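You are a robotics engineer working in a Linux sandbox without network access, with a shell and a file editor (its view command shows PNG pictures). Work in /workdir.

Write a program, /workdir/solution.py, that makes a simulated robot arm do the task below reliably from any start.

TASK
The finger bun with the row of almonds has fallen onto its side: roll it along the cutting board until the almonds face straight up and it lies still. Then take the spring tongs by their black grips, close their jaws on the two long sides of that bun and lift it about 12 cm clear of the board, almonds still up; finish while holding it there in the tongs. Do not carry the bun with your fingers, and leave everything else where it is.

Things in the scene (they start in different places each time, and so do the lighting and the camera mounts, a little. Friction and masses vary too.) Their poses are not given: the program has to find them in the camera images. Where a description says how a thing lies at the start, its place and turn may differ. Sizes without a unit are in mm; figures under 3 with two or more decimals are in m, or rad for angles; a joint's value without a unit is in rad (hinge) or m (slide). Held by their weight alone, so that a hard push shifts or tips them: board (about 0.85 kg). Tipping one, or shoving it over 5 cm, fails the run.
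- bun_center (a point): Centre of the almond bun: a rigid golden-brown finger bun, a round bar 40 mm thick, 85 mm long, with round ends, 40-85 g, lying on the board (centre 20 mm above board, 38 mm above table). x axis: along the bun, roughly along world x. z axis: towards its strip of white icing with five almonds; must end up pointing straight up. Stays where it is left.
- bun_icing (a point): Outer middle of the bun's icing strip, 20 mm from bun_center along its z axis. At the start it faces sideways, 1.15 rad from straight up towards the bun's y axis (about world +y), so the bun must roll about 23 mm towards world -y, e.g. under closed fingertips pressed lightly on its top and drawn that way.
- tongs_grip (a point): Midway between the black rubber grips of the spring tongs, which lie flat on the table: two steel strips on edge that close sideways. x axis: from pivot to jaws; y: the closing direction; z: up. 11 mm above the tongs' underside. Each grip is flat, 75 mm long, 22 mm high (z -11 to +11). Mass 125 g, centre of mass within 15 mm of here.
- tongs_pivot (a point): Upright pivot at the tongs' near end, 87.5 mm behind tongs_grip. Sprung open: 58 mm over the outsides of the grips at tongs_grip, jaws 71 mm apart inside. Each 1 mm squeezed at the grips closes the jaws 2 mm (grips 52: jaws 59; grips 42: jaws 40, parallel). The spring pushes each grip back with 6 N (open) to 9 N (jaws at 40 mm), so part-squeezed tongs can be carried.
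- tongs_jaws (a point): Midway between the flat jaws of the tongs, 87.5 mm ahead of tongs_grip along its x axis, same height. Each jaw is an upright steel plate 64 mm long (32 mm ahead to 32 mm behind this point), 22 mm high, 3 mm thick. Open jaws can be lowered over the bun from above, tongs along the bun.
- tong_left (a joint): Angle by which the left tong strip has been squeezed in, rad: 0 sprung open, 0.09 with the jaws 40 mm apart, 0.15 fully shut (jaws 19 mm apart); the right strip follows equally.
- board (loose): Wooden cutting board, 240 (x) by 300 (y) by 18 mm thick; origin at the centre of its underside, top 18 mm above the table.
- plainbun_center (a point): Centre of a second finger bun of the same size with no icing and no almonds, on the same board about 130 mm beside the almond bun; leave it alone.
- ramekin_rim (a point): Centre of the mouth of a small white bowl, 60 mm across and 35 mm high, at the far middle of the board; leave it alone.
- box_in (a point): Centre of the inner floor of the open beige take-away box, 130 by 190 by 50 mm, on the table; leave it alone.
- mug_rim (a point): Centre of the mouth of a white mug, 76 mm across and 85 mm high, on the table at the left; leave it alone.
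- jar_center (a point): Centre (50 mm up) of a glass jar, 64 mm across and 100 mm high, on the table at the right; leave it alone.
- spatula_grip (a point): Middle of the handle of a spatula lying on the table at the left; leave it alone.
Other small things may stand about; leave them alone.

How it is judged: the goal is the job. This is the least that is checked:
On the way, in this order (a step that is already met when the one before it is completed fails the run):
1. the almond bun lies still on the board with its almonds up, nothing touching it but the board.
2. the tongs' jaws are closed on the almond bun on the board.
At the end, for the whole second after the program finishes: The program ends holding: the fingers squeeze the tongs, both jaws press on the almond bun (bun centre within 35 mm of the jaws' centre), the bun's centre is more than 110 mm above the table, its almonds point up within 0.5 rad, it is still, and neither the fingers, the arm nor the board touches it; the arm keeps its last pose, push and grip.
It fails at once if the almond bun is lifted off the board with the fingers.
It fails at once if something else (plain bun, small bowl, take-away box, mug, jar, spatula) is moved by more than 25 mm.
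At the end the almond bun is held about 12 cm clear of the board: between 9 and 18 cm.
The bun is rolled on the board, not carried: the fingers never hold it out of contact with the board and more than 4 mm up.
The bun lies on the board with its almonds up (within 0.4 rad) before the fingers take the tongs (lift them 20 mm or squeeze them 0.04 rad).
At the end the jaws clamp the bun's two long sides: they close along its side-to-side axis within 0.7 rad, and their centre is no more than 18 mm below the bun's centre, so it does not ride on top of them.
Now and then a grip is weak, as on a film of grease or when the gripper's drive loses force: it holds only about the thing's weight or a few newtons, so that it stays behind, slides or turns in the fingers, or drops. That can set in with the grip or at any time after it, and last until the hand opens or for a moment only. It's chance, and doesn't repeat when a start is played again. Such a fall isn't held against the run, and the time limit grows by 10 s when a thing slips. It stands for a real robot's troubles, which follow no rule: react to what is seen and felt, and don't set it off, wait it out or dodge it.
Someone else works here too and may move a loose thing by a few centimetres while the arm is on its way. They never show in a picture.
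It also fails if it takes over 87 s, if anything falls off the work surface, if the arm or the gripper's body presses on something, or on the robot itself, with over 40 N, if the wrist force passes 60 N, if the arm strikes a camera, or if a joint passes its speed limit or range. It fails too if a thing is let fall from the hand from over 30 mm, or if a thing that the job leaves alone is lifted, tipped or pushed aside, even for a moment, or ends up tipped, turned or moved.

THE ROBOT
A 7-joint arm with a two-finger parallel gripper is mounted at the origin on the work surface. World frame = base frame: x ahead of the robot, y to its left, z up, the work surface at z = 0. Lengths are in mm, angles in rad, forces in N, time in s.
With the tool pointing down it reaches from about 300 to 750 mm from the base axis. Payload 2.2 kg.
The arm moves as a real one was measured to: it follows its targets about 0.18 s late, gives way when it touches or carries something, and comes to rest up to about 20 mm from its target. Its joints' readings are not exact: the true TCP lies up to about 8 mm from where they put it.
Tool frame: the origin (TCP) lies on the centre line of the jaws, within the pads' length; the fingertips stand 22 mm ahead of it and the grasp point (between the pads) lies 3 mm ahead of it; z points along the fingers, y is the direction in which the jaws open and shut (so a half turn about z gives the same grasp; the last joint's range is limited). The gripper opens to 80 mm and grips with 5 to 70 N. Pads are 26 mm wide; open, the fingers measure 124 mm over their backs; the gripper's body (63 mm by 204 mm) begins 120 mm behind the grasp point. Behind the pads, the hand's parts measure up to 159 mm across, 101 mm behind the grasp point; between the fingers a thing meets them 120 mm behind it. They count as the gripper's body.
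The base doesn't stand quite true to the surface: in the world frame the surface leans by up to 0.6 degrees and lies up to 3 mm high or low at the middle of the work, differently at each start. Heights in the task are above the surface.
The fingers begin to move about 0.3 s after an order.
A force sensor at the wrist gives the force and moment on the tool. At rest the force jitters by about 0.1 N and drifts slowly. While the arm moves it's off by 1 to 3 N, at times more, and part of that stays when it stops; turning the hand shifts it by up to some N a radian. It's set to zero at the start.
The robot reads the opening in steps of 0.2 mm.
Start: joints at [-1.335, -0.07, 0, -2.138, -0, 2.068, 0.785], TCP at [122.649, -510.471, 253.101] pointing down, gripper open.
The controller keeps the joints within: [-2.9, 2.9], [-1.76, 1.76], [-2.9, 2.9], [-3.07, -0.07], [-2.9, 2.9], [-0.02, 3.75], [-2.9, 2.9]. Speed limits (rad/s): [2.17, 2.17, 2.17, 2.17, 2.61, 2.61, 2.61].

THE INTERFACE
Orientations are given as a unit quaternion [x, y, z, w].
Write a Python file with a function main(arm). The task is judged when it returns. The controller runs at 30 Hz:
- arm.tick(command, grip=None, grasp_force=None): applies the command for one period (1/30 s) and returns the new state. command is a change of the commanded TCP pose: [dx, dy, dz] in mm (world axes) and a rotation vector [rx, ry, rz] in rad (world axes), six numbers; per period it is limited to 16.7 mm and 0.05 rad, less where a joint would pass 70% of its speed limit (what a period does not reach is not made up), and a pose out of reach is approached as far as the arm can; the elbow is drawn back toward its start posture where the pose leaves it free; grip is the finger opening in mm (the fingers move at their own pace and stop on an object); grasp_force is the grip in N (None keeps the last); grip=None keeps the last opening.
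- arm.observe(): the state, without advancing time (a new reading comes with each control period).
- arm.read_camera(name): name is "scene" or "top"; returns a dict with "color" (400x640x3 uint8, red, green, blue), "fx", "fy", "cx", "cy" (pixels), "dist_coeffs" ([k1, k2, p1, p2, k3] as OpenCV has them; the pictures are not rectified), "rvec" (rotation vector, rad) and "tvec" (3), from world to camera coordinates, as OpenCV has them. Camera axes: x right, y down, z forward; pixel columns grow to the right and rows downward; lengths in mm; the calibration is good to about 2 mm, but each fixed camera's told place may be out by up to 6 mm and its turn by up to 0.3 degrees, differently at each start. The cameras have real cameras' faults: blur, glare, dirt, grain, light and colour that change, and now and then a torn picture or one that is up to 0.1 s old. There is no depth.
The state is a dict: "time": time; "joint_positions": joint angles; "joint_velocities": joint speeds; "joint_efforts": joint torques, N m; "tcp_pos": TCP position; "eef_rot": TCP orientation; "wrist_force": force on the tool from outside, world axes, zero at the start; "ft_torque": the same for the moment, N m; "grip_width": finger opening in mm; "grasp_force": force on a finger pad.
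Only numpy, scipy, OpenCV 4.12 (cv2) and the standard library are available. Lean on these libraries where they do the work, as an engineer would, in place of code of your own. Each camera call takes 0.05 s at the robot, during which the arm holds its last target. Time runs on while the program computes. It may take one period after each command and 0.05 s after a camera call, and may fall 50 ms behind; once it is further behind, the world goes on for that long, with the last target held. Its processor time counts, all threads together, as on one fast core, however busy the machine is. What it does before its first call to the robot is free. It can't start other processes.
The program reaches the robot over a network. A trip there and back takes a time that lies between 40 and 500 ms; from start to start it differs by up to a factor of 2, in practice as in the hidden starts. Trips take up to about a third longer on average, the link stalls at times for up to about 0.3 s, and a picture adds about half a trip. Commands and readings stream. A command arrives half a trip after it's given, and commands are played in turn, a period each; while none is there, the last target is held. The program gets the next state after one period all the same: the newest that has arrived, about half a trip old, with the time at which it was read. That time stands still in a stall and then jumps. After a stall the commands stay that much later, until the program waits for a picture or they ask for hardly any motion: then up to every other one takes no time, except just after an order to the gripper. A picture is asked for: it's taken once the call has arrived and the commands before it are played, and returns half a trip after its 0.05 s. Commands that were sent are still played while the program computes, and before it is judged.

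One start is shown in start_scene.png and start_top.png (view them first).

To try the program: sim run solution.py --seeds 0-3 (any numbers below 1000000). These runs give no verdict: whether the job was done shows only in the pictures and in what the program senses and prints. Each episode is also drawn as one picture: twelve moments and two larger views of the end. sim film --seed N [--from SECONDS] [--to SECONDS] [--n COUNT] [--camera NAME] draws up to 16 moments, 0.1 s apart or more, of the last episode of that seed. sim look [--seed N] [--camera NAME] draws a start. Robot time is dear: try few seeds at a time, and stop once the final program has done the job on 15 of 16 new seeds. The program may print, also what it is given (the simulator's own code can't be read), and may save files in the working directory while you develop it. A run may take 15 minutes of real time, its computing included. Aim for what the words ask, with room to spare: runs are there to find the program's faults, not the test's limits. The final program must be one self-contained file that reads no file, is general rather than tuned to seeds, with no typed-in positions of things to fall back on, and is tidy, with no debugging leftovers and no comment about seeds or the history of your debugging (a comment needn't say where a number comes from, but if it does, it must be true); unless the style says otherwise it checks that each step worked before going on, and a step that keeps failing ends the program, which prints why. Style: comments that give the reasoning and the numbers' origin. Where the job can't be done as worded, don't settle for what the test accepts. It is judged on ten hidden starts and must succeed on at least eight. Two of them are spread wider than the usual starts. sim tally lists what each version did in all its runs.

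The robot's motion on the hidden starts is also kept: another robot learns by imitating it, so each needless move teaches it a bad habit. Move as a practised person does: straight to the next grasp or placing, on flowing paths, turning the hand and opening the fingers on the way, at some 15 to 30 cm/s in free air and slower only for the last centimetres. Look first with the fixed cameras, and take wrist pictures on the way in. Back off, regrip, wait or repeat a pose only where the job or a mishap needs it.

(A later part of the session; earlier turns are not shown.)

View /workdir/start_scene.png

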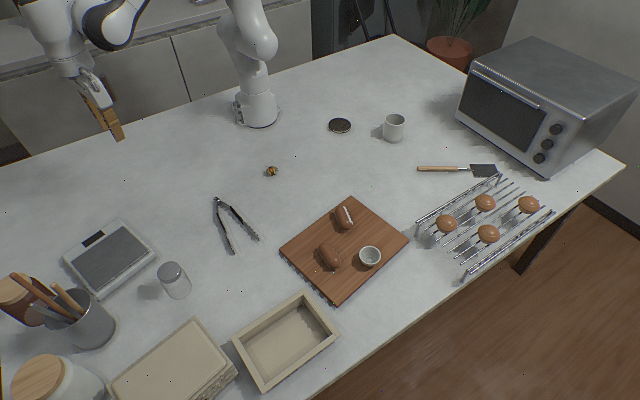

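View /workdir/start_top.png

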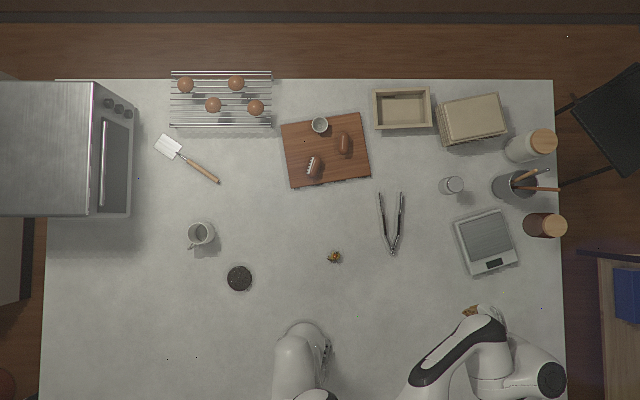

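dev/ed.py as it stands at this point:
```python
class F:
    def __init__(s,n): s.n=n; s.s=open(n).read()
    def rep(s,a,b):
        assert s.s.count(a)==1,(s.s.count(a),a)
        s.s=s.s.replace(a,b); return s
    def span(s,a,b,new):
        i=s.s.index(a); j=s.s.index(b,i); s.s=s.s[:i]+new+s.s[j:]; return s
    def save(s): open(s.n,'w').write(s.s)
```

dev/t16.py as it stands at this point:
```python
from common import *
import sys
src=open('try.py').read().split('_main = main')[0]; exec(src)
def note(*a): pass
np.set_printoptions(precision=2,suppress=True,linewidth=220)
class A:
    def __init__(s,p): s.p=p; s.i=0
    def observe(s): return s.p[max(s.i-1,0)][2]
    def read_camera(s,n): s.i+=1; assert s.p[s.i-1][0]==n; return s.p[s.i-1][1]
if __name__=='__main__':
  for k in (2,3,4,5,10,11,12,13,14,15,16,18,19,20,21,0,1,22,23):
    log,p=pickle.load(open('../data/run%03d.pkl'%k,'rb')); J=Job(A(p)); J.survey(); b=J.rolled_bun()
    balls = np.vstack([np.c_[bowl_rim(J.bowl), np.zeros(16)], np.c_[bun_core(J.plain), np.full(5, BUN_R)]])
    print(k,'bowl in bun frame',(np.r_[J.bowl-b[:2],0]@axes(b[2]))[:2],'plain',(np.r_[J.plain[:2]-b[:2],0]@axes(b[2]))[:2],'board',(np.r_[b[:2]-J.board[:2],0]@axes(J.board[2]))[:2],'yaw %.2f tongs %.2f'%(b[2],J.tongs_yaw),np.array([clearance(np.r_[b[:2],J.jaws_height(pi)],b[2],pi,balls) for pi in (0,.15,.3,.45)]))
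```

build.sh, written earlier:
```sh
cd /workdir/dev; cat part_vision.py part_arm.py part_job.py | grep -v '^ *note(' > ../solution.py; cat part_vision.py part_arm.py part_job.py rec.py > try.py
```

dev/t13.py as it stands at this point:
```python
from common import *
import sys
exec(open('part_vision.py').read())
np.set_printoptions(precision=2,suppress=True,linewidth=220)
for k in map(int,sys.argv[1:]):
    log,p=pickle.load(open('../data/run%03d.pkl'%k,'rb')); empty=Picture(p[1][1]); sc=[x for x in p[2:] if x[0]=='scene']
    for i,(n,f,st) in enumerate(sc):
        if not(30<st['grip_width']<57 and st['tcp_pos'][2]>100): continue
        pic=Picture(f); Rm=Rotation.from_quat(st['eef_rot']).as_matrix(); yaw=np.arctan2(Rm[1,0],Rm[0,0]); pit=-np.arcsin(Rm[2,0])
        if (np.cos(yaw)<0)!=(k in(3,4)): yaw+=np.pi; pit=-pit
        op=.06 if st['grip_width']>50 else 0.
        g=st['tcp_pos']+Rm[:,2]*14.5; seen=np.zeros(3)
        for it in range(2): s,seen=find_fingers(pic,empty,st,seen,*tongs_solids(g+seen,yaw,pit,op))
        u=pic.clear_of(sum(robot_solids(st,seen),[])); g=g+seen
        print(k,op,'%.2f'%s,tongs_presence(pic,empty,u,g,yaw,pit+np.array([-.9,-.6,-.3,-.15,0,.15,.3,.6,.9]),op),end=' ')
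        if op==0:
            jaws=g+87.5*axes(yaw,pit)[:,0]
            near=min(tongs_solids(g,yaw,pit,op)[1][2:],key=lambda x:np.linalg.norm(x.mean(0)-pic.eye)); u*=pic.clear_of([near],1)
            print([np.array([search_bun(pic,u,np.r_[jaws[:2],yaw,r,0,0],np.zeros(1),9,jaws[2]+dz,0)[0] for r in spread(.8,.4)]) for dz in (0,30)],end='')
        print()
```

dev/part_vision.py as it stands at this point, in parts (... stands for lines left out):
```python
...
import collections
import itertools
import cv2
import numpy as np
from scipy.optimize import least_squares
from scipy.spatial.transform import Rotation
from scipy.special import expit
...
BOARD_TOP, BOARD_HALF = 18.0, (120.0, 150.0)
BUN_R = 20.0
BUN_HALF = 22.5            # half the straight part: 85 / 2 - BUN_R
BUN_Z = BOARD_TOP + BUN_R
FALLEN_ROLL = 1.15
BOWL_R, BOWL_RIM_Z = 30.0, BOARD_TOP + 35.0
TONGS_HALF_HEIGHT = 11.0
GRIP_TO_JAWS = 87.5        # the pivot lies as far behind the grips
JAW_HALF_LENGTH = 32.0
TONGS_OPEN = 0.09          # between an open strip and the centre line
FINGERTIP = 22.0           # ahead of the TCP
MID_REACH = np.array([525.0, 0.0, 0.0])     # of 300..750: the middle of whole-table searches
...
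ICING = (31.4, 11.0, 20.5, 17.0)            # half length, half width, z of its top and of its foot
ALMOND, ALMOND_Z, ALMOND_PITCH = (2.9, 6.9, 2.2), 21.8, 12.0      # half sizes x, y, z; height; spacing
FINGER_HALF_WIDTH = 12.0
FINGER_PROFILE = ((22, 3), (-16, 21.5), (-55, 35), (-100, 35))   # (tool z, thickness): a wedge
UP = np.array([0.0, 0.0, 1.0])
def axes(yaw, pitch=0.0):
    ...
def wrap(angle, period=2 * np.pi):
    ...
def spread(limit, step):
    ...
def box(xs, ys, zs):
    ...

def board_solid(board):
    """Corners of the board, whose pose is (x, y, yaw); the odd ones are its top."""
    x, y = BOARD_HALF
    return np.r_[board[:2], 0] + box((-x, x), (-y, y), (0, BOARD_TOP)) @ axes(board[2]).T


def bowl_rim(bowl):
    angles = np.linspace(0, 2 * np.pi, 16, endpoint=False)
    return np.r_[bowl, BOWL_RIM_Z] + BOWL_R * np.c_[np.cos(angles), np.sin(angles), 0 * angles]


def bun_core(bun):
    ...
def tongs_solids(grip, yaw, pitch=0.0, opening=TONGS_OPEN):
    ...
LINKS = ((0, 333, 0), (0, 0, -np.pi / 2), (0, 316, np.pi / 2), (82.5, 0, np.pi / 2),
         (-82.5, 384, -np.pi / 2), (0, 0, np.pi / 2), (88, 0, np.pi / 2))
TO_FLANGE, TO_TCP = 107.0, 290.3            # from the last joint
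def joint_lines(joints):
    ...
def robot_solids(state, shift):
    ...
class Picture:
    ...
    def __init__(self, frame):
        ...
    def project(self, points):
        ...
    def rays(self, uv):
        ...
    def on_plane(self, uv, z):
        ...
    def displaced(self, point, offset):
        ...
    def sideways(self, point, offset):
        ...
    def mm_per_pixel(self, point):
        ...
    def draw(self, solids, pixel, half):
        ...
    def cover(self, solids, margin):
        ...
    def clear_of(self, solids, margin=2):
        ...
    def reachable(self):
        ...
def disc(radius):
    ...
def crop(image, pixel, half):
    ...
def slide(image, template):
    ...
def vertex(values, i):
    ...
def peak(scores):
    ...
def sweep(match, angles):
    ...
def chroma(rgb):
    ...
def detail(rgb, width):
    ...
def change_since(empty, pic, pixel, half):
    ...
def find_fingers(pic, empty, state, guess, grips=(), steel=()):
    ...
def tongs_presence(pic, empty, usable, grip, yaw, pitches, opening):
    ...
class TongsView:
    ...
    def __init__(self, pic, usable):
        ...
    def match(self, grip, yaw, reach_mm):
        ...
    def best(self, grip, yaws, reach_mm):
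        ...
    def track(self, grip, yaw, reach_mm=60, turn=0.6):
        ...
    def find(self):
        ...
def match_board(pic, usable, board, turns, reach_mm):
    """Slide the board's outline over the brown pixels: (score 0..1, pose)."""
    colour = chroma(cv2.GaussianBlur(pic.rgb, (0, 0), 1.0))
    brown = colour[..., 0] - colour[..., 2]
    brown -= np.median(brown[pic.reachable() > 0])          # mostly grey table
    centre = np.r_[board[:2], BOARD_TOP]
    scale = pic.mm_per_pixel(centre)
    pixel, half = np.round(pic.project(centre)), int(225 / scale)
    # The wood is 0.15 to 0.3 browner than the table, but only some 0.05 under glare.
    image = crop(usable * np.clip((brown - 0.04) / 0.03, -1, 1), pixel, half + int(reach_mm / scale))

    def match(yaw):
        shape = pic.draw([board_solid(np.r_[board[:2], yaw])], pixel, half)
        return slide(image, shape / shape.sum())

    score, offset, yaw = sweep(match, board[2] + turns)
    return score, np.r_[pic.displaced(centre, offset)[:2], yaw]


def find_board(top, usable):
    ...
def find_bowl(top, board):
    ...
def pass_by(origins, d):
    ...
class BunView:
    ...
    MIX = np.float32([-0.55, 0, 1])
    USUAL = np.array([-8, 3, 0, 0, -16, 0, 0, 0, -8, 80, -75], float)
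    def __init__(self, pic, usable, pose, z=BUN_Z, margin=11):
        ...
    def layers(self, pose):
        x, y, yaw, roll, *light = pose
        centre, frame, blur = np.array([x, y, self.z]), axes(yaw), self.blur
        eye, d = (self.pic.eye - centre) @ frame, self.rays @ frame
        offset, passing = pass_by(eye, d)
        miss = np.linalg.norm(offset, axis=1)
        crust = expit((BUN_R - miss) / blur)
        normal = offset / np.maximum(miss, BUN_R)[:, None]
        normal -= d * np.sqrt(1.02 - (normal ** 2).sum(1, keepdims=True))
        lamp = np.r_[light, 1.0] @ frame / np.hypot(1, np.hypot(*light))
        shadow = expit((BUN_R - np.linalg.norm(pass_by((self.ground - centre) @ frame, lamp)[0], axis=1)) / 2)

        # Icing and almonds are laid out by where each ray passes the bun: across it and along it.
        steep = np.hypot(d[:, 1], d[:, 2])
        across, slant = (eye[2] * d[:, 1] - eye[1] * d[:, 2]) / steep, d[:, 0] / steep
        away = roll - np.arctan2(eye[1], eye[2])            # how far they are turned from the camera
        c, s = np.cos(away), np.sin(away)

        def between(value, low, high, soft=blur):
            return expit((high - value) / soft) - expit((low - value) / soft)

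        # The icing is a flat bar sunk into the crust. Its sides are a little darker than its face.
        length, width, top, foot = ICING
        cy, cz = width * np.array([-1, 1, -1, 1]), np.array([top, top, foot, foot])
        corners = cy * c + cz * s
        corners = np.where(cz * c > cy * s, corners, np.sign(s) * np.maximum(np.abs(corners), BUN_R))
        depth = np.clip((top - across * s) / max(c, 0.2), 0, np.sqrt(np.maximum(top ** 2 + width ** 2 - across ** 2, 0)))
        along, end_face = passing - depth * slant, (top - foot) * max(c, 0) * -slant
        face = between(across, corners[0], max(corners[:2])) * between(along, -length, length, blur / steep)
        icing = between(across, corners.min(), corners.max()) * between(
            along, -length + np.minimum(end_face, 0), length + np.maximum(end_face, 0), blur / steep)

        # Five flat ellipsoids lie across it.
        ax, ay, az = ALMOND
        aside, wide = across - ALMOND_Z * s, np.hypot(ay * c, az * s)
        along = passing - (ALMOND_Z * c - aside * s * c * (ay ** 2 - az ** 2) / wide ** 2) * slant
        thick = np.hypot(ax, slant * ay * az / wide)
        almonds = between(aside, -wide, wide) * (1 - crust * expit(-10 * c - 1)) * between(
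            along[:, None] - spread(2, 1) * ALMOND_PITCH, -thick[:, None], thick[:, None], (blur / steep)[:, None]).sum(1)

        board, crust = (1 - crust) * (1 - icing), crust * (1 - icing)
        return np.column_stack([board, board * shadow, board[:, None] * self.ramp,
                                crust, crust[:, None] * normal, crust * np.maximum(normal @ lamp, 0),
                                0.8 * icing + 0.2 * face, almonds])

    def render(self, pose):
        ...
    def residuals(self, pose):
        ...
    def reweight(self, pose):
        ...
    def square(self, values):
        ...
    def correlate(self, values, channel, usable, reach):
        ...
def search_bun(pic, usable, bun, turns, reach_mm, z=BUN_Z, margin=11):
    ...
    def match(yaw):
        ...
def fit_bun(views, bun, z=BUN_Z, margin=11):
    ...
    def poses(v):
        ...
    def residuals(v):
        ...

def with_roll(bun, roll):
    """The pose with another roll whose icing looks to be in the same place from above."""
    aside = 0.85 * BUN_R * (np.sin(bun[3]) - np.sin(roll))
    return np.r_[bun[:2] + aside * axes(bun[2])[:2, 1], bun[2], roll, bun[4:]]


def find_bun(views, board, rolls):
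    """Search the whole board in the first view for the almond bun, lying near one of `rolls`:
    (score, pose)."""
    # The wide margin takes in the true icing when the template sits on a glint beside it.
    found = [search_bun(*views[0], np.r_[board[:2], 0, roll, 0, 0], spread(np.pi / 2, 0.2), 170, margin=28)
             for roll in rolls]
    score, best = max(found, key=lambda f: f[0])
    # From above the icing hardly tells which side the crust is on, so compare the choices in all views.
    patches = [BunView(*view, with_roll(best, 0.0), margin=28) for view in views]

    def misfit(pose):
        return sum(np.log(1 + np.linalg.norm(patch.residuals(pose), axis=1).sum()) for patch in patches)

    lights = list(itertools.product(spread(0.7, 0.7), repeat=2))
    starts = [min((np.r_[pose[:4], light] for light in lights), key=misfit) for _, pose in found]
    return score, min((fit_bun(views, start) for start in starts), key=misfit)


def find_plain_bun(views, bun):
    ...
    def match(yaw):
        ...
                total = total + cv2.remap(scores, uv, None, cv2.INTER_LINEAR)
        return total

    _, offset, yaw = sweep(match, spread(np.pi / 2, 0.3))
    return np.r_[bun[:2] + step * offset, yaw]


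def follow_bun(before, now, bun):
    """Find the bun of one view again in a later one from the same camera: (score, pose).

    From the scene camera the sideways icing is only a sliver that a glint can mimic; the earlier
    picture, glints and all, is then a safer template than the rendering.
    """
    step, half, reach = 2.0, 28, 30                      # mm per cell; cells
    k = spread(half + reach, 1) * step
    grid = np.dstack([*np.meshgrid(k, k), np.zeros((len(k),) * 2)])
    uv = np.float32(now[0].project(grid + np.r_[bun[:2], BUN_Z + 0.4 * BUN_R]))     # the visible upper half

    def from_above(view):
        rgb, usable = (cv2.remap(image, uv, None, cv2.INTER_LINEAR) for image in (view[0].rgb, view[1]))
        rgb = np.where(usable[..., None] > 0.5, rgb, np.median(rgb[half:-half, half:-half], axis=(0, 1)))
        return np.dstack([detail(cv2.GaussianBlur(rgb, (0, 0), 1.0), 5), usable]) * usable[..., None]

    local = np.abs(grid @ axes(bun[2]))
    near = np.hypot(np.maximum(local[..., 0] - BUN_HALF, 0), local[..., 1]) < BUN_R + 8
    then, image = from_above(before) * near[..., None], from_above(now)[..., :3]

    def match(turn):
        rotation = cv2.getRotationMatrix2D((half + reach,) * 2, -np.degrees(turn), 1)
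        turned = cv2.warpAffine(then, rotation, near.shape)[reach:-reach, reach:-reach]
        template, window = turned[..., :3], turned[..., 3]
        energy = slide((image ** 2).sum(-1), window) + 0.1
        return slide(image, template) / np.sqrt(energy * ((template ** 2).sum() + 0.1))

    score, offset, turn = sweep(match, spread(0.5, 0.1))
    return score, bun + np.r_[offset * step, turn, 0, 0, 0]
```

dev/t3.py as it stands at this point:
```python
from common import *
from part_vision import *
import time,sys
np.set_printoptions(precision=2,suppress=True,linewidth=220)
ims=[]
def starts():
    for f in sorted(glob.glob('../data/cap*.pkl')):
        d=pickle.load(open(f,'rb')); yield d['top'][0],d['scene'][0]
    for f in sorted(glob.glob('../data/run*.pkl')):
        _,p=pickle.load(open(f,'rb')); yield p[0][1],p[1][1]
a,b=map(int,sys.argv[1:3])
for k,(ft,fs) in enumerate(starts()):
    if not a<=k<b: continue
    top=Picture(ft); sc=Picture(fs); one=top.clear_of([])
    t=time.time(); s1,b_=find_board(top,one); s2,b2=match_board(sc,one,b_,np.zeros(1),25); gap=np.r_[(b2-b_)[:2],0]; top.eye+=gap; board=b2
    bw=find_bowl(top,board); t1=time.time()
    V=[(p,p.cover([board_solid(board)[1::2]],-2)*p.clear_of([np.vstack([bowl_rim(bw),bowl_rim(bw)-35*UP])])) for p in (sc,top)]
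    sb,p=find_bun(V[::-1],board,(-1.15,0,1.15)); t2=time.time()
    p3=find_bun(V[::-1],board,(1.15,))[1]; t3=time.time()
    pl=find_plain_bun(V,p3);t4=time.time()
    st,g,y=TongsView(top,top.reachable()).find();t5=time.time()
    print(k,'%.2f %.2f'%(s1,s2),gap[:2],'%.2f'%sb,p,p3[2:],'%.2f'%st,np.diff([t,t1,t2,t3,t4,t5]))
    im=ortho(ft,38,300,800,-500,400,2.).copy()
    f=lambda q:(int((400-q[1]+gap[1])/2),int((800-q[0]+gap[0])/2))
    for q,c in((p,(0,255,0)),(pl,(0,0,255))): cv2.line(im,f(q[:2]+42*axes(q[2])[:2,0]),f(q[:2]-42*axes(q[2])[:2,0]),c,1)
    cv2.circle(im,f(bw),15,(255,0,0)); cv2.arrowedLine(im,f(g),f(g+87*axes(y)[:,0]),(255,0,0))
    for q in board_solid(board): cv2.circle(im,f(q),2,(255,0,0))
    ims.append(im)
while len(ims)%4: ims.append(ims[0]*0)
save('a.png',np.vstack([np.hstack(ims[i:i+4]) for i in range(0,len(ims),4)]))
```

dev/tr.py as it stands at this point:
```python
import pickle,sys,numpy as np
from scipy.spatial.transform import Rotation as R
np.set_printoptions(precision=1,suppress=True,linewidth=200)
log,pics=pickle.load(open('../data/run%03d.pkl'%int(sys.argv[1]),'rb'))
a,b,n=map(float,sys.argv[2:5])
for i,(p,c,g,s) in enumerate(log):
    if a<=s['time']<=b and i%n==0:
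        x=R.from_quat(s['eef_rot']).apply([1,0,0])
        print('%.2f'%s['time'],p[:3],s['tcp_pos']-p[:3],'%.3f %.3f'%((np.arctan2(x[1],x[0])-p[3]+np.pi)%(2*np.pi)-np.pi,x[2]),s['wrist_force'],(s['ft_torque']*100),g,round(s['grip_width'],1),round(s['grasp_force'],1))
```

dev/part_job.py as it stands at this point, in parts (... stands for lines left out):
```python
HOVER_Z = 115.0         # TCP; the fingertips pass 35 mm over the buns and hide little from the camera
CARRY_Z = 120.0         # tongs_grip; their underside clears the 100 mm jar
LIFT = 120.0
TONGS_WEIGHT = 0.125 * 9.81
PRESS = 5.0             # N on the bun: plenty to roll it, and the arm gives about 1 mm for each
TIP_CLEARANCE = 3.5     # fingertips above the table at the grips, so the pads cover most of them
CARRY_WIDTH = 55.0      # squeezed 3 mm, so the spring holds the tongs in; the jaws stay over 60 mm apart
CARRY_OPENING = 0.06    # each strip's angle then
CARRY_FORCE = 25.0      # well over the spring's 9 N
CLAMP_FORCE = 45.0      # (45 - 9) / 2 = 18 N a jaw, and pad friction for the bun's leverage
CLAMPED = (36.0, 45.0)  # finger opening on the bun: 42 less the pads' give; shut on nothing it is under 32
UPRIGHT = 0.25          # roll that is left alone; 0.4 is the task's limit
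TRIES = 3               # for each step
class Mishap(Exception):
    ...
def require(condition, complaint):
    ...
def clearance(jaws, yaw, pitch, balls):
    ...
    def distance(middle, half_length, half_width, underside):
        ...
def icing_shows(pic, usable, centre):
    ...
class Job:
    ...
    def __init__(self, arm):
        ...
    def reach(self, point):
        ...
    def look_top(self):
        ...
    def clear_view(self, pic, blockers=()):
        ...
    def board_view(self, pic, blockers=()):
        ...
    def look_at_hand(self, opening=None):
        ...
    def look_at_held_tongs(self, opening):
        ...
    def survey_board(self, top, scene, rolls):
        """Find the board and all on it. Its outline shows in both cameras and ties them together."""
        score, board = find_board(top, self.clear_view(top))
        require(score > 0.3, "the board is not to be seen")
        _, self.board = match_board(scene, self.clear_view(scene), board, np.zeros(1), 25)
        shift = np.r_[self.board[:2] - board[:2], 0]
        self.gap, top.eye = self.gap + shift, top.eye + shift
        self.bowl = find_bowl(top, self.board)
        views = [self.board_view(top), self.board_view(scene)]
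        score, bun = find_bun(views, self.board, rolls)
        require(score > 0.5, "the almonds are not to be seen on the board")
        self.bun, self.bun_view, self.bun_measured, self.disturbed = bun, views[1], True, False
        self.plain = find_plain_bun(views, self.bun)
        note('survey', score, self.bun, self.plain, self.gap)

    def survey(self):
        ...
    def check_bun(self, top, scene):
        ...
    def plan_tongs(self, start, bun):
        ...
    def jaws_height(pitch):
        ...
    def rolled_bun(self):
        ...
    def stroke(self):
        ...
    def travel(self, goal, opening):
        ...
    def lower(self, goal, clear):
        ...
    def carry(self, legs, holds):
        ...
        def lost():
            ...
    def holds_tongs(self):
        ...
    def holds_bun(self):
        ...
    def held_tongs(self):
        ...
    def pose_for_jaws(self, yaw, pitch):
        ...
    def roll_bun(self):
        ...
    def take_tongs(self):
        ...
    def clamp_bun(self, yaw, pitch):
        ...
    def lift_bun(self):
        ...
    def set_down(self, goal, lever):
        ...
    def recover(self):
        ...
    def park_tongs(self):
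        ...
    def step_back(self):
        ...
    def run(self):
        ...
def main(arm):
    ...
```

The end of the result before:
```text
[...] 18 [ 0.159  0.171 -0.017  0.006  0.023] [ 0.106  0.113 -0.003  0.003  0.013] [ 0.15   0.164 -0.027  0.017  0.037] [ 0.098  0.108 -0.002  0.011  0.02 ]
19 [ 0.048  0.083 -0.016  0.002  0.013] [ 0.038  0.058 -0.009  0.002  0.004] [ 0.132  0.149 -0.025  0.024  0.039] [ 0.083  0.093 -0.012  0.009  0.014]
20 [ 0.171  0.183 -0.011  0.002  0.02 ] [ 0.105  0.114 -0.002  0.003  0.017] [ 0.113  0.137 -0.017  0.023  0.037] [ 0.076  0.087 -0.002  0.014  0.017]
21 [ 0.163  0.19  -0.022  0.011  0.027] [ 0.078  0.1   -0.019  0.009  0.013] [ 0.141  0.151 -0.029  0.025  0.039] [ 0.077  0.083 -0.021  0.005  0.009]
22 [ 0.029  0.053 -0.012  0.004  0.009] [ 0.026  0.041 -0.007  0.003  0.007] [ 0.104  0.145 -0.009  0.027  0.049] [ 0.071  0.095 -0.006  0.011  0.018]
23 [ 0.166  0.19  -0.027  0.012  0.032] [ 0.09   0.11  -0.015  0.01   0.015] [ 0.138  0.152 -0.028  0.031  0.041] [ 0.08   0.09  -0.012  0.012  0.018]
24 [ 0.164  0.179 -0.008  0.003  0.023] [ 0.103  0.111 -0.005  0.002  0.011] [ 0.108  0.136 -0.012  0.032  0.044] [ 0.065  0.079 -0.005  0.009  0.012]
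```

```bash
cd /workdir/dev; python3 - <<'E'
from ed import F
f=F('part_vision.py')
f.rep("brown = colour[..., 0] - colour[..., 2]","brown = colour[..., 0] - colour[..., 1]")
f.rep("""    # The wood is 0.15 to 0.3 browner than the table, but only some 0.05 under glare.
    image = crop(usable * np.clip((brown - 0.04) / 0.03, -1, 1),""","""    # The wood is about 0.1 redder than the table, 0.04 under glare; most other things under 0.02.
    image = crop(usable * np.clip((brown - 0.023) / 0.015, -1, 1),""")
f.rep('''def bowl_rim(bowl):''','''def inset(board, points):
    """How far points (x, y, ...) lie within the board's outline."""
    local = (np.asarray(points)[..., :2] - board[:2]) @ axes(board[2])[:2, :2]
    return (BOARD_HALF - np.abs(local)).min(-1)


def bowl_rim(bowl):''')
f.span("def find_bun(views","def follow_bun",'''def search_board(views, board, roll, light, looks, prior=lambda places: 0):
    """Best (score, pose) of a bun anywhere on the board. Glare or the board's edge can fool one
    view, so all views' scores are averaged on a common grid. `looks` gives for each view
    [(levels of the layers, picture channel)...]."""
    step, k = 3.0, spread(180, 3.0)
    centre = np.r_[board[:2], BUN_Z]
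    places = centre + np.dstack([*np.meshgrid(k, k), np.zeros((len(k),) * 2)])
    handicap = prior(places) - np.clip((10 - inset(board, places)) / 20, 0, 1)
    lookups = []
    for pic, _ in views:
        uv = np.float32(pic.project(places[::10, ::10]) - pic.project(centre))
        reach = int(200 / pic.mm_per_pixel(centre))
        lookups.append((reach, cv2.remap(uv + reach, np.float32(places - places[0, 0])[..., :2] / (10 * step),
                                         None, cv2.INTER_LINEAR)))

    def match(yaw):
        pose, maps = np.r_[board[:2], yaw, roll, light], []
        for (pic, usable), look, (reach, uv) in zip(views, looks, lookups):
            # The wide margin takes in the true icing when the template sits on a glint beside it.
            view = BunView(pic, usable, pose, margin=28 if abs(roll) < np.pi else 11)
            layers = view.layers(pose)
            maps += [cv2.remap(view.correlate(layers @ levels, channel, usable, reach), uv, None, cv2.INTER_LINEAR)
                     for levels, channel in look]
        return handicap + np.mean(maps, axis=0)

    score, offset, yaw = sweep(match, spread(np.pi / 2, 0.25))
    return score, np.r_[board[:2] + step * offset, yaw, roll, light]


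def find_bun(views, board, rolls):
    """(score, pose) of the almond bun, which lies near one of `rolls`."""
    looks = [[(BunView.USUAL, pic.rgb @ BunView.MIX)] for pic, _ in views]
    found = [search_board(views, board, roll, (0, 0), looks) for roll in rolls]
    score, best = max(found, key=lambda f: f[0])
    # From above the icing hardly tells which side the crust is on, so compare the choices in all views.
    patches = [BunView(*view, with_roll(best, 0.0), margin=28) for view in views]

    def misfit(pose):
        return sum(np.log(1 + np.linalg.norm(patch.residuals(pose), axis=1).sum()) for patch in patches)

    lights = list(itertools.product(spread(0.7, 0.7), repeat=2))
    starts = [min((np.r_[pose[:4], light] for light in lights), key=misfit) for _, pose in found]
    return score, min((fit_bun(views, start) for start in starts), key=misfit)


def find_plain_bun(views, board, bun):
    """(x, y, yaw) of the other bun, which is lit like the almond bun and lies about 130 mm away."""
    looks = []
    for pic, usable in views:
        known = BunView(pic, usable, bun)
        known.render(bun)
        colours = known.colours * np.array([1, 1, 0, 0, 1, 1, 1, 1, 1, 0, 0])[:, None]     # no slope, no icing
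        mixes = np.float32([[1, 1, 1], [2, -2, -1]])            # brightness, and the crust's redness
        looks.append([(colours @ mix, pic.rgb @ mix) for mix in mixes])
    views = [(pic, usable * pic.clear_of([bun_core(bun)], 8)) for pic, usable in views]
    return search_board(views, board, np.pi, bun[4:], looks,
                        lambda places: -((np.linalg.norm(places[..., :2] - bun[:2], axis=-1) - 130) / 300) ** 2)[1][:3]


''')
f.save()
F('t3.py').rep("find_plain_bun(V,p3)","find_plain_bun(V,board,p3)").rep("'%.2f'%sb,p,","'%.2f %.2f'%(sb,find_bun(V[::-1],board,(1.15,))[0]),p,").save()
E
python3 t3.py 0 28
```

View /workdir/pics/a.png

```text
0 0.83 0.85 [-15.19   5.63] 0.53 0.48 [502.59 118.23   0.87   1.18  -0.33   0.8 ] [ 0.87  1.17 -0.39  0.83] 0.81 [0.07 0.66 0.19 0.11 0.27]
1 0.89 0.84 [  7.04 -10.39] 0.62 0.62 [531.8   68.07  -0.59   1.18  -0.7    0.14] [-0.59  1.18 -0.7   0.14] 0.85 [0.06 0.61 0.18 0.12 0.26]
2 0.90 0.83 [-9.39  3.09] 0.60 0.47 [602.22 112.64  -0.26   1.18   0.13   0.81] [-0.26  1.18  0.13  0.81] 0.87 [0.07 0.67 0.17 0.11 0.27]
3 0.89 0.85 [2.62 1.46] 0.67 0.67 [575.15  44.71   0.3    1.18   0.82   0.79] [0.3  1.18 0.82 0.79] 0.78 [0.06 0.58 0.16 0.11 0.26]
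4 0.88 0.83 [-5.04  4.48] 0.68 0.68 [504.61 -43.57  -1.06   1.24  -0.55  -0.15] [-1.06  1.24 -0.55 -0.15] 0.87 [0.06 0.61 0.19 0.13 0.26]
5 0.87 0.83 [-0.23 -2.61] 0.52 0.52 [555.88  63.03   0.14   1.17  -0.13   1.06] [ 0.14  1.17 -0.13  1.06] 0.85 [0.06 0.61 0.17 0.12 0.25]
6 0.91 0.88 [0.54 6.78] 0.53 0.45 [449.1  207.42   0.63   1.21  -0.8   -0.1 ] [ 0.63  1.21 -0.8  -0.1 ] 0.87 [0.07 0.56 0.15 0.1  0.26]
7 0.89 0.81 [-3.85  7.68] 0.64 0.64 [535.73 -63.69   0.25   1.2    0.67   0.13] [0.25 1.2  0.67 0.13] 0.82 [0.07 0.6  0.17 0.12 0.26]
8 0.89 0.85 [ 8.95 -2.79] 0.47 0.47 [557.62 182.77   0.17   1.22  -0.21  -0.8 ] [ 0.17  1.22 -0.21 -0.8 ] 0.84 [0.06 0.61 0.18 0.11 0.25]
9 0.88 0.82 [-10.38   2.17] 0.63 0.63 [531.87 210.67   0.71   1.09  -0.44   0.67] [ 0.71  1.09 -0.44  0.67] 0.86 [0.06 0.55 0.17 0.1  0.26]
10 0.90 0.84 [2.47 6.05] 0.56 0.56 [625.69  -4.45  -0.06   1.17  -0.74   0.54] [-0.06  1.17 -0.74  0.54] 0.87 [0.06 0.63 0.18 0.12 0.25]
11 0.85 0.85 [ 4.67 -4.49] 0.56 0.43 [500.27  95.76   0.03   1.21  -0.12  -0.53] [ 0.03  1.21 -0.12 -0.53] 0.85 [0.06 0.56 0.16 0.1  0.26]
12 0.90 0.84 [ 6.37 -8.67] 0.54 0.54 [489.51  95.13   0.28   1.23   0.26  -1.11] [ 0.28  1.23  0.26 -1.11] 0.87 [0.07 0.6  0.17 0.1  0.25]
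13 0.89 0.81 [-6.63 -3.31] 0.75 0.75 [576.25  67.7   -0.69   1.16  -0.08   0.58] [-0.69  1.16 -0.08  0.58] 0.88 [0.06 0.58 0.17 0.11 0.24]
14 0.89 0.84 [0.43 0.2 ] 0.59 0.59 [494.79  52.03   0.45   1.21   0.81  -0.66] [ 0.45  1.21  0.81 -0.66] 0.78 [0.07 0.58 0.16 0.11 0.25]
15 0.91 0.86 [ 3.52 -3.64] 0.62 0.62 [594.62 155.42  -0.07   1.17   0.36  -0.78] [-0.07  1.17  0.36 -0.78] 0.85 [0.06 0.66 0.22 0.12 0.24]
16 0.90 0.84 [ -4.6 -11.1] 0.55 0.54 [594.43 183.55   0.03   1.14   0.64  -0.81] [ 0.03  1.14  0.64 -0.81] 0.77 [0.06 0.58 0.15 0.12 0.26]
17 0.90 0.87 [ 0.94 -5.8 ] 0.57 0.57 [539.85  41.35   0.2    1.21  -1.59   1.31] [ 0.2   1.21 -1.59  1.31] 0.88 [0.07 0.59 0.19 0.13 0.28]
18 0.90 0.87 [-1.16  3.68] 0.59 0.59 [491.52  37.68   0.57   1.18   0.85  -0.67] [ 0.57  1.18  0.85 -0.67] 0.84 [0.06 0.61 0.16 0.1  0.26]
19 0.83 0.85 [4.17 5.83] 0.66 0.66 [658.    82.41  -0.57   1.17   0.3   -0.81] [-0.57  1.17  0.3  -0.81] 0.85 [0.06 0.57 0.17 0.12 0.24]
20 0.89 0.85 [3.91 1.62] 0.64 0.64 [616.96  25.86  -0.46   1.2   -0.4   -0.69] [-0.46  1.2  -0.4  -0.69] 0.83 [0.06 0.57 0.19 0.12 0.26]
21 0.89 0.83 [-7.11  1.42] 0.61 0.61 [481.69 200.13  -0.44   1.17  -1.63  -0.35] [-0.44  1.17 -1.63 -0.35] 0.78 [0.06 0.57 0.18 0.11 0.28]
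22 0.70 0.81 [-7.8   0.54] 0.67 0.67 [533.3  -49.    -0.39   1.21   1.29   1.17] [-0.39  1.21  1.29  1.17] 0.78 [0.06 0.62 0.2  0.13 0.25]
23 0.89 0.84 [-6.95  7.44] 0.45 0.40 [650.83  -7.42   0.36   1.21   0.36  -1.1 ] [ 0.36  1.21  0.36 -1.1 ] 0.75 [0.06 0.57 0.18 0.1  0.25]
24 0.89 0.84 [12.41  1.33] 0.58 0.58 [501.77 120.32   0.26   1.18  -0.79  -0.05] [ 0.26  1.18 -0.79 -0.05] 0.84 [0.06 0.53 0.14 0.1  0.24]
25 0.87 0.83 [-0.23 -2.61] 0.52 0.52 [555.88  63.03   0.14   1.17  -0.13   1.06] [ 0.14  1.17 -0.13  1.06] 0.85 [0.06 0.61 0.16 0.12 0.25]
26 0.89 0.85 [2.62 1.46] 0.67 0.67 [575.15  44.71   0.3    1.18   0.82   0.79] [0.3  1.18 0.82 0.79] 0.78 [0.06 0.53 0.14 0.1  0.24]
27 0.90 0.84 [ 6.37 -8.67] 0.54 0.54 [489.51  95.13   0.28   1.23   0.26  -1.11] [ 0.28  1.23  0.26 -1.11] 0.87 [0.06 0.54 0.17 0.1  0.25]
```

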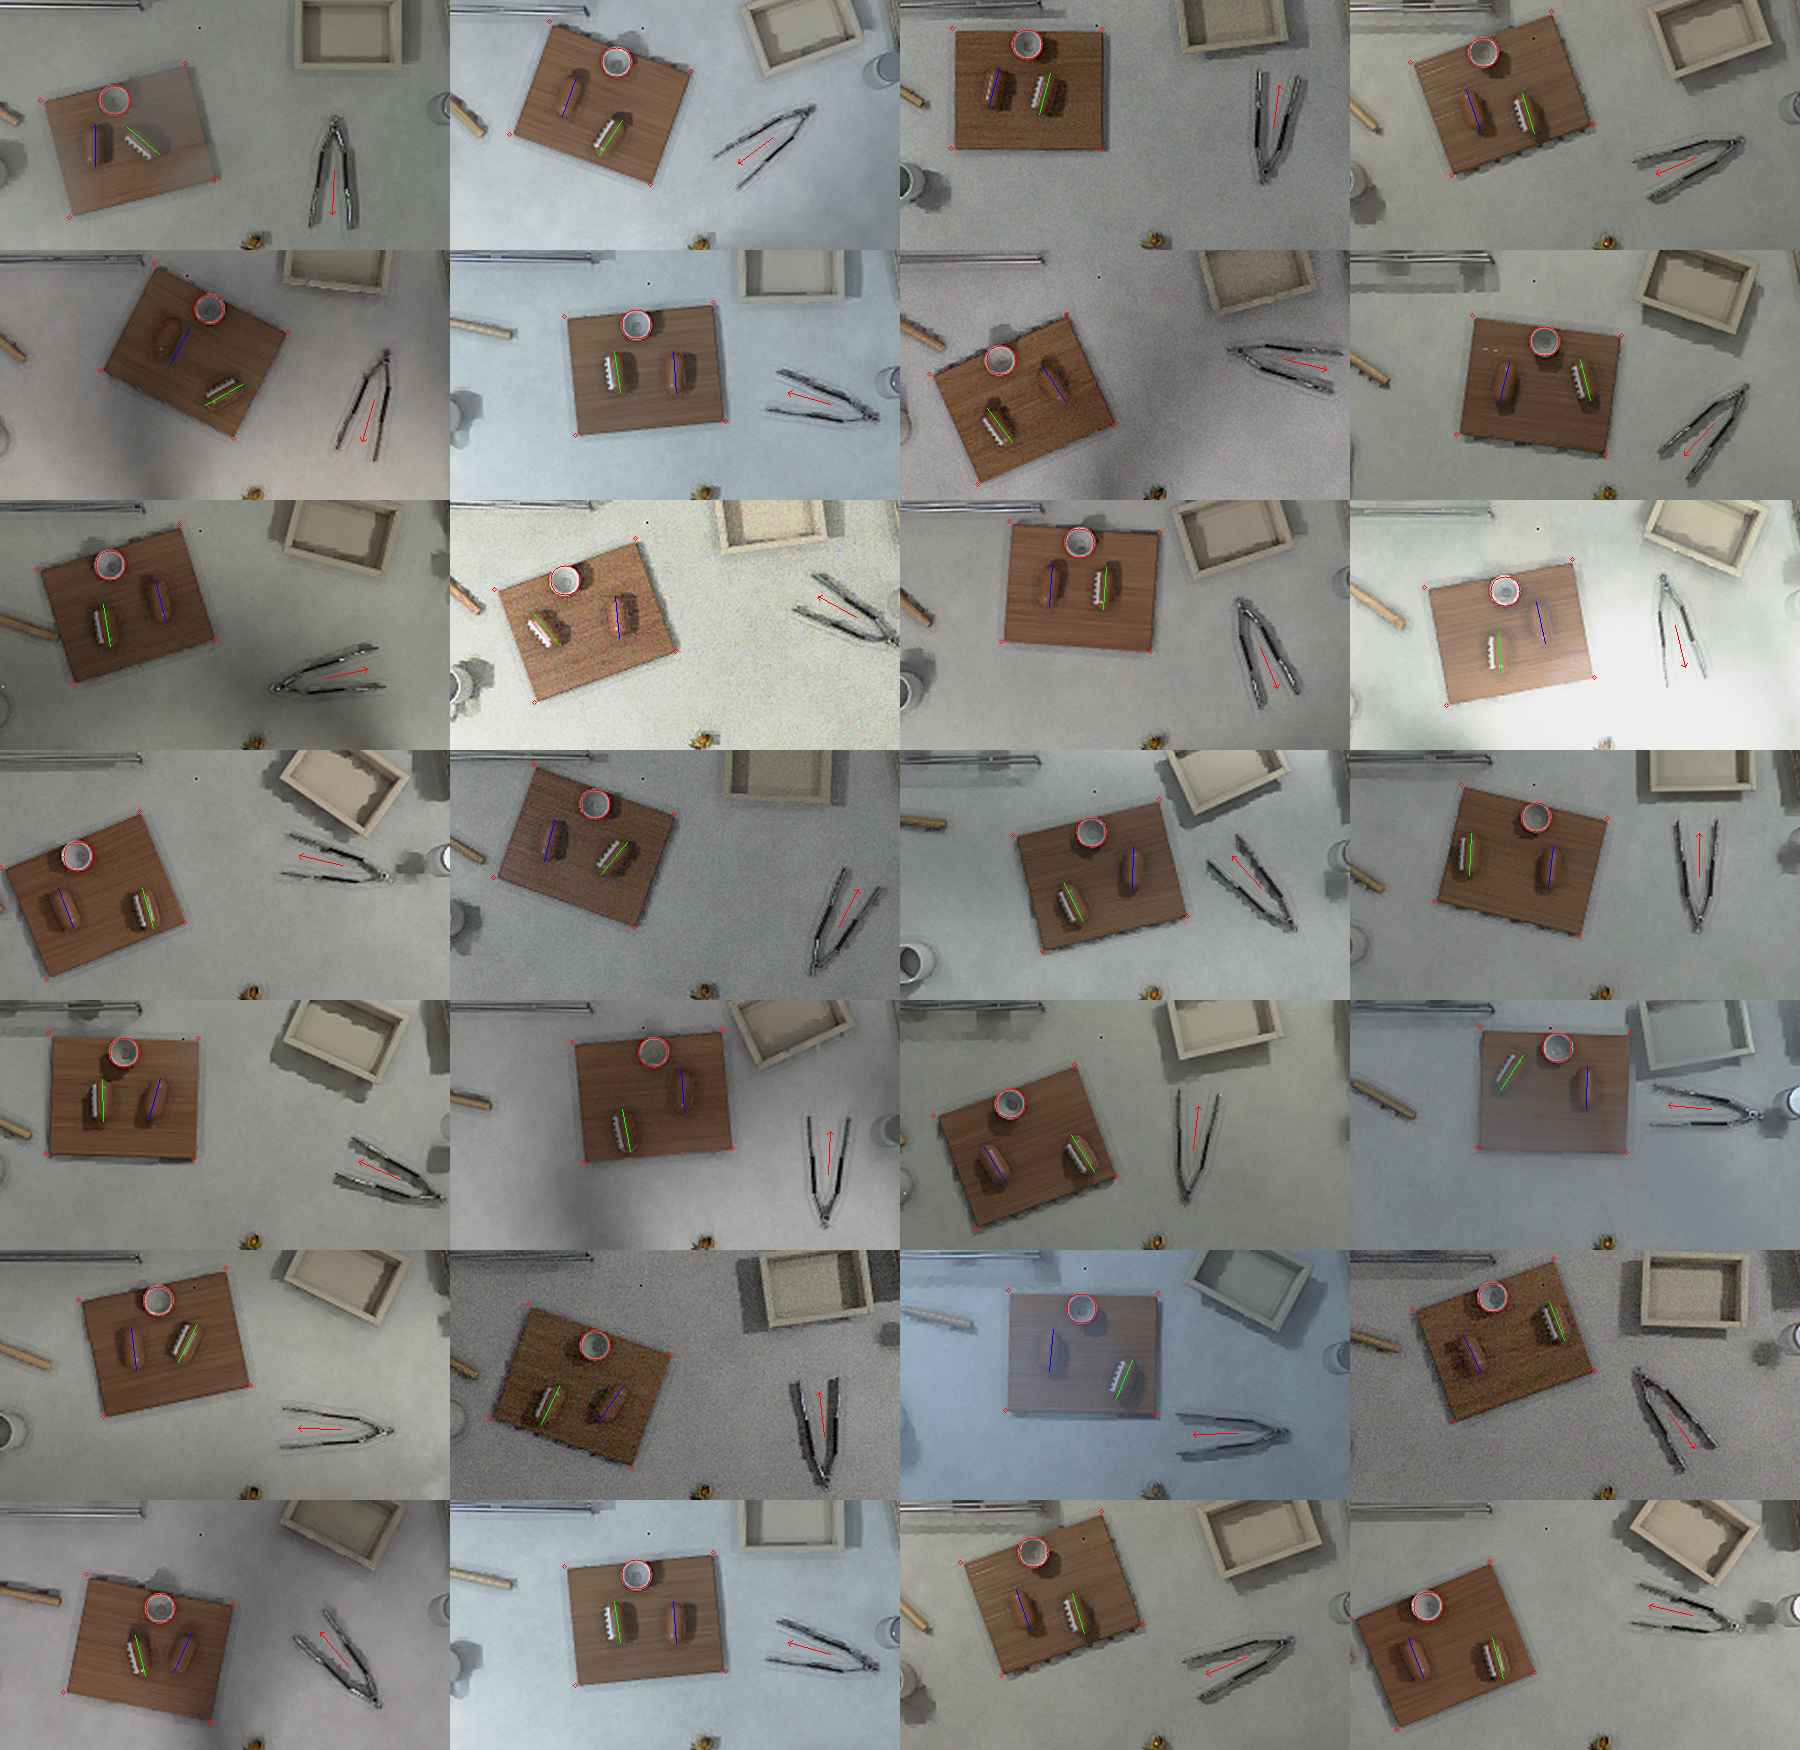

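```bash
cd /workdir/dev; sed -i 's/crust, crust\[:, None\] \* normal, crust/crust, crust[:, None] * normal @ frame.T, crust/' part_vision.py; sed -i 's/find_plain_bun(views, self.bun)/find_plain_bun(views, self.board, self.bun)/; s/require(score > 0.5, "the almonds are not/require(score > 0.3, "the almonds are not/' part_job.py; sh build.sh; cat > t20.py <<'E'
from t16 import *
import t16
def starts():
    for k in range(25):
        d=load(k); yield [('top',d['top'][0],d['s']),('scene',d['scene'][0],d['s'])]
    for k in (22,23): yield pickle.load(open('../data/run%03d.pkl'%k,'rb'))[1]
sw=t16.sweep; M=[]
def sweep2(match,angles):
    m=np.max([match(a) for a in angles],axis=0); v,u=np.unravel_index(m.argmax(),m.shape); V,U=np.indices(m.shape); M.append((m.max(),m[np.hypot(V-v,U-u)>8].max())); return sw(match,angles)
for k,p in enumerate(starts()):
    J=Job(A(p)); J.survey(); top=Picture(p[0][1]); top.eye+=J.gap; V=[J.board_view(top),J.board_view(Picture(p[1][1]))]
    t16.sweep=sweep2; M.clear()
    for idx in ([0],[0,0,0,1],[0,1]):
        v=[V[i] for i in idx]; search_board(v,J.board,1.15,(0,0),[[(BunView.USUAL, pic.rgb @ BunView.MIX)] for pic, _ in v])
    find_plain_bun(V,J.board,J.bun); t16.sweep=sw
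    print(k,*np.array(M),J.plain.round(1),J.bun[4:])
E
python3 t20.py; cat > t21.py <<'E'
from t16 import *
import time
for k in (0,1,6,8,9,10,11,12,13,14,15,16,17,18,19,20,21,22,23):
    log,p=pickle.load(open('../data/run%03d.pkl'%k,'rb')); J=Job(A(p)); J.survey(); out=[]; g=J.gap.copy(); l=J.bun[4:]
    for i in range(2,len(p)):
        if p[i][0]=='top' and p[i+1][0]=='scene' and len(out)<3:
            top=Picture(p[i][1]); J.gap=g.copy(); top.eye+=g; J.hand.state=p[i+1][2]; t=time.time()
            J.survey_board(top,Picture(p[i+1][1]),[-FALLEN_ROLL,0.,FALLEN_ROLL]); out.append(J.bun)
    print(k,l,*out,'%.2f'%(time.time()-t))
E
python3 t21.py
```

```text
0 [0.6  0.37] [0.54 0.33] [0.48 0.3 ] [0.55 0.5 ] [496.1 215.6  -0. ] [-0.39  0.83]
1 [0.81 0.55] [0.71 0.49] [0.62 0.51] [0.62 0.43] [613.8 150.2  -0.3] [-0.7   0.14]
2 [0.73 0.51] [0.59 0.4 ] [0.47 0.32] [0.62 0.49] [613.7 215.3  -0.2] [0.13 0.81]
3 [0.87 0.54] [0.77 0.49] [0.67 0.45] [0.78 0.53] [582.4 154.    0.4] [0.82 0.79]
4 [0.72 0.49] [0.69 0.46] [0.68 0.42] [0.48 0.44] [ 625.  -138.6   -1.5] [-0.55 -0.15]
5 [0.8  0.55] [0.65 0.47] [0.52 0.4 ] [0.66 0.48] [555.7 -52.4   0. ] [-0.13  1.06]
6 [0.69 0.5 ] [0.56 0.4 ] [0.45 0.32] [0.56 0.39] [532.2  99.6   0.5] [-0.8 -0.1]
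7 [0.82 0.55] [0.73 0.5 ] [0.64 0.44] [0.76 0.54] [529.4  97.4  -0.3] [0.67 0.13]
8 [0.76 0.56] [0.6  0.45] [0.47 0.37] [0.61 0.36] [608.4  76.8   0.2] [-0.21 -0.8 ]
9 [0.73 0.49] [0.68 0.44] [0.63 0.4 ] [0.66 0.51] [556.3  67.    0.1] [-0.44  0.67]
10 [0.86 0.48] [0.71 0.4 ] [0.56 0.35] [0.67 0.46] [631.8 104.8  -0.1] [-0.74  0.54]
11 [0.82 0.52] [0.62 0.41] [0.43 0.32] [0.52 0.47] [557.9  14.    0.2] [-0.12 -0.53]
12 [0.67 0.46] [0.61 0.43] [0.54 0.39] [0.48 0.32] [490.7 259.2   0.4] [ 0.26 -1.11]
13 [0.69 0.45] [0.72 0.43] [0.75 0.45] [0.73 0.54] [610.8 199.3  -0.2] [-0.08  0.58]
14 [0.83 0.51] [0.71 0.46] [0.59 0.4 ] [0.58 0.32] [564.1 -66.3  -0. ] [ 0.81 -0.66]
15 [0.76 0.46] [0.69 0.42] [0.62 0.39] [0.64 0.37] [568.7  -6.   -0.1] [ 0.36 -0.78]
16 [0.76 0.46] [0.65 0.42] [0.54 0.38] [0.49 0.3 ] [597.2  78.1  -0.3] [ 0.64 -0.81]
17 [0.82 0.55] [0.7  0.48] [0.57 0.42] [0.41 0.38] [618.5 -72.1   0. ] [-1.59  1.31]
18 [0.74 0.55] [0.67 0.47] [0.59 0.43] [0.57 0.33] [471.  214.1   0.6] [ 0.85 -0.67]
19 [0.57 0.41] [0.62 0.44] [0.66 0.49] [0.61 0.32] [629.9 -67.5  -0. ] [ 0.3  -0.81]
20 [0.66 0.46] [0.65 0.45] [0.64 0.45] [0.48 0.32] [604.9 133.    0.2] [-0.4  -0.69]
21 [0.57 0.38] [0.58 0.43] [0.61 0.49] [0.53 0.31] [485.7  78.2  -0.6] [-1.63 -0.35]
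22 [0.71 0.53] [0.67 0.48] [0.67 0.47] [0.67 0.51] [591.5  99.7  -0.1] [1.29 1.17]
23 [0.58 0.4 ] [0.48 0.34] [0.4  0.28] [0.41 0.28] [584.9 162.1   0.5] [ 0.36 -1.1 ]
24 [0.82 0.51] [0.69 0.47] [0.58 0.36] [0.5  0.36] [508.8  35.1  -0.5] [-0.79 -0.05]
25 [0.78 0.52] [0.66 0.45] [0.55 0.41] [0.59 0.36] [521.8 -91.9  -0.5] [-0.34 -0.45]
26 [0.79 0.58] [0.66 0.48] [0.56 0.46] [0.59 0.37] [595.5 121.8  -0.2] [0.65 0.06]
Traceback (most recent call last):
  File "/workdir/dev/t21.py", line 8, in <module>
    J.survey_board(top,Picture(p[i+1][1]),[-FALLEN_ROLL,0.,FALLEN_ROLL]); out.append(J.bun)
    ~~~~~~~~~~~~~~^^^^^^^^^^^^^^^^^^^^^^^^^^^^^^^^^^^^^^^^^^^^^^^^^^^^^^
  File "<string>", line 869, in survey_board
  File "<string>", line 770, in require
t16.Mishap: the board is not to be seen
```

```bash
cd /workdir/dev; python3 - <<'E'
from ed import F
f=F('part_vision.py')
f.span("def search_board(views","def find_bun(views",'''def search_board(looks, board, roll, light, margin, prior=lambda places: 0):
    """Best (score, pose) of a bun anywhere on the board, by the weighted mean of several `looks`:
    [(weight, picture, usable mask, mix of red, green and blue, the layers' levels in that mix)...]."""
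    step, k = 3.0, spread(180, 3.0)
    centre = np.r_[board[:2], BUN_Z]
    places = centre + np.dstack([*np.meshgrid(k, k), np.zeros((len(k),) * 2)])
    handicap = prior(places) - np.clip((10 - inset(board, places)) / 20, 0, 1)      # the bright table's edge
    lookups = []
    for _, pic, _, mix, _ in looks:
        reach = int(200 / pic.mm_per_pixel(centre))
        coarse = np.float32(pic.project(places[::10, ::10]) - pic.project(centre) + reach)
        uv = cv2.remap(coarse, np.float32(places - places[0, 0])[..., :2] / (10 * step), None, cv2.INTER_LINEAR)
        lookups.append((pic.rgb @ np.float32(mix), reach, uv))

    def match(yaw):
        pose, maps = np.r_[board[:2], yaw, roll, light], []
        for (_, pic, usable, _, levels), (channel, reach, uv) in zip(looks, lookups):
            view = BunView(pic, usable, pose, margin=margin)
            scores = view.correlate(view.layers(pose) @ levels, channel, usable, reach)
            maps.append(cv2.remap(scores, uv, None, cv2.INTER_LINEAR))
        return handicap + np.average(maps, axis=0, weights=[look[0] for look in looks])

    score, offset, yaw = sweep(match, spread(np.pi / 2, 0.25))
    return score, np.r_[board[:2] + step * offset, yaw, roll, light]


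''')
f.span("def find_bun(views","    score, best = max(found",'''def find_bun(views, board, rolls):
    """(score, pose) of the almond bun, which lies near one of `rolls`. Views: top, scene."""
    # Sideways icing is only a sliver to the scene camera, so that counts for less. The wide margin
    # takes in the true icing when the template sits on a glint beside it.
    looks = [(weight, *view, BunView.MIX, BunView.USUAL) for weight, view in zip((3, 1), views)]
    found = [search_board(looks, board, roll, (0, 0), 28) for roll in rolls]
''')
f.span("def find_plain_bun","def follow_bun",'''def find_plain_bun(views, board, bun):
    """(x, y, yaw) of the other bun, which is lit like the almond bun and lies about 130 mm away."""
    looks = []
    for pic, usable in views:
        known = BunView(pic, usable, bun)
        known.render(bun)
        known.colours[[2, 3, -2, -1]] = 0               # not the light's local slope, icing or almonds
        looks += [(1, pic, usable * pic.clear_of([bun_core(bun)], 8), mix, known.colours @ mix)
                  for mix in ([1, 1, 1], [2, -2, -1])]  # brightness, and the crust's redness

    def prior(places):
        return -((np.linalg.norm(places[..., :2] - bun[:2], axis=-1) - 130) / 300) ** 2

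    return search_board(looks, board, np.pi, bun[4:], 11, prior)[1][:3]


''')
f.save()
F('t21.py').rep("            J.survey_board(top,Picture(p[i+1][1]),[-FALLEN_ROLL,0.,FALLEN_ROLL]); out.append(J.bun)","            try: J.survey_board(top,Picture(p[i+1][1]),[-FALLEN_ROLL,0.,FALLEN_ROLL]); out.append(J.bun)\n            except Mishap as e: out.append(str(e))").save()
E
sed -i 's/require(score > 0.3, "the almonds are not/require(score > 0.38, "the almonds are not/' part_job.py; sh build.sh; python3 t21.py
```

```text
0 [-0.12  1.07] [559.58  41.13   0.12  -0.01  -0.44   1.28] the board is not to be seen the board is not to be seen 0.05
1 [0.83 0.81] [581.35  23.32   0.3   -0.     0.82   0.86] the almonds are not to be seen on the board [474.86 163.61  -0.88  -0.2   -0.43   0.32] 0.80
6 [-0.39  0.81] [519.32 103.02   0.86  -0.01  -0.25   0.45] 0.76
8 [-0.57 -0.13] [489.92 -56.99  -1.05   0.04  -0.94  -0.07] 0.84
9 [-0.45  0.68] [545.77 194.62   0.71  -0.09  -0.31   0.59] 0.80
10 [ 0.26 -1.11] [496.28  74.68   0.28  -0.02  -0.16   0.27] 0.86
11 [0.68 0.13] [541.45 -85.29   0.26  -0.08   0.73   0.31] 0.91
12 [-0.7   0.14] [524.43  46.77  -0.6    0.02  -1.19   0.72] 0.81
13 [-0.83 -0.1 ] [463.53 186.13   0.63   0.08  -0.66  -0.14] 0.79
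14 [-0.22 -0.78] [563.24 161.98   0.19  -0.08  -0.66  -0.89] 0.84
15 [-0.71  0.53] [624.26 -24.77  -0.01  -0.    -0.75   0.72] 0.82
16 [ 0.26 -1.11] [494.99  74.36   0.28  -0.02  -0.22   0.26] 0.85
17 [-0.1  -0.53] [502.73  73.32   0.05  -0.07  -0.51  -0.54] 0.82
18 [-0.71  0.53] [626.33 -26.64  -0.07  -0.05  -0.87   0.71] 0.89
19 [-0.08  0.57] [566.85  46.93  -0.67  -0.01   0.01   0.62] 0.82
20 [ 0.8  -0.66] [504.53  30.98   0.45  -0.1    1.24  -0.8 ] 0.90
21 [ 0.26 -0.71] [594.92 134.33  -0.06  -0.1    0.14  -0.6 ] 0.87
22 [-0.37 -0.47] [579.22 -21.24   0.3   -0.07  -0.79  -0.58] [577.22 -14.87   0.31  -0.38  -0.4    0.64] [568.84 -19.41   0.94   0.17   0.72   0.92] 0.89
23 [0.63 0.06] [566.77 257.83  -0.52   0.03   0.55   0.1 ] [598.11 236.57  -0.49  -0.09   0.56   0.1 ] 0.81
```

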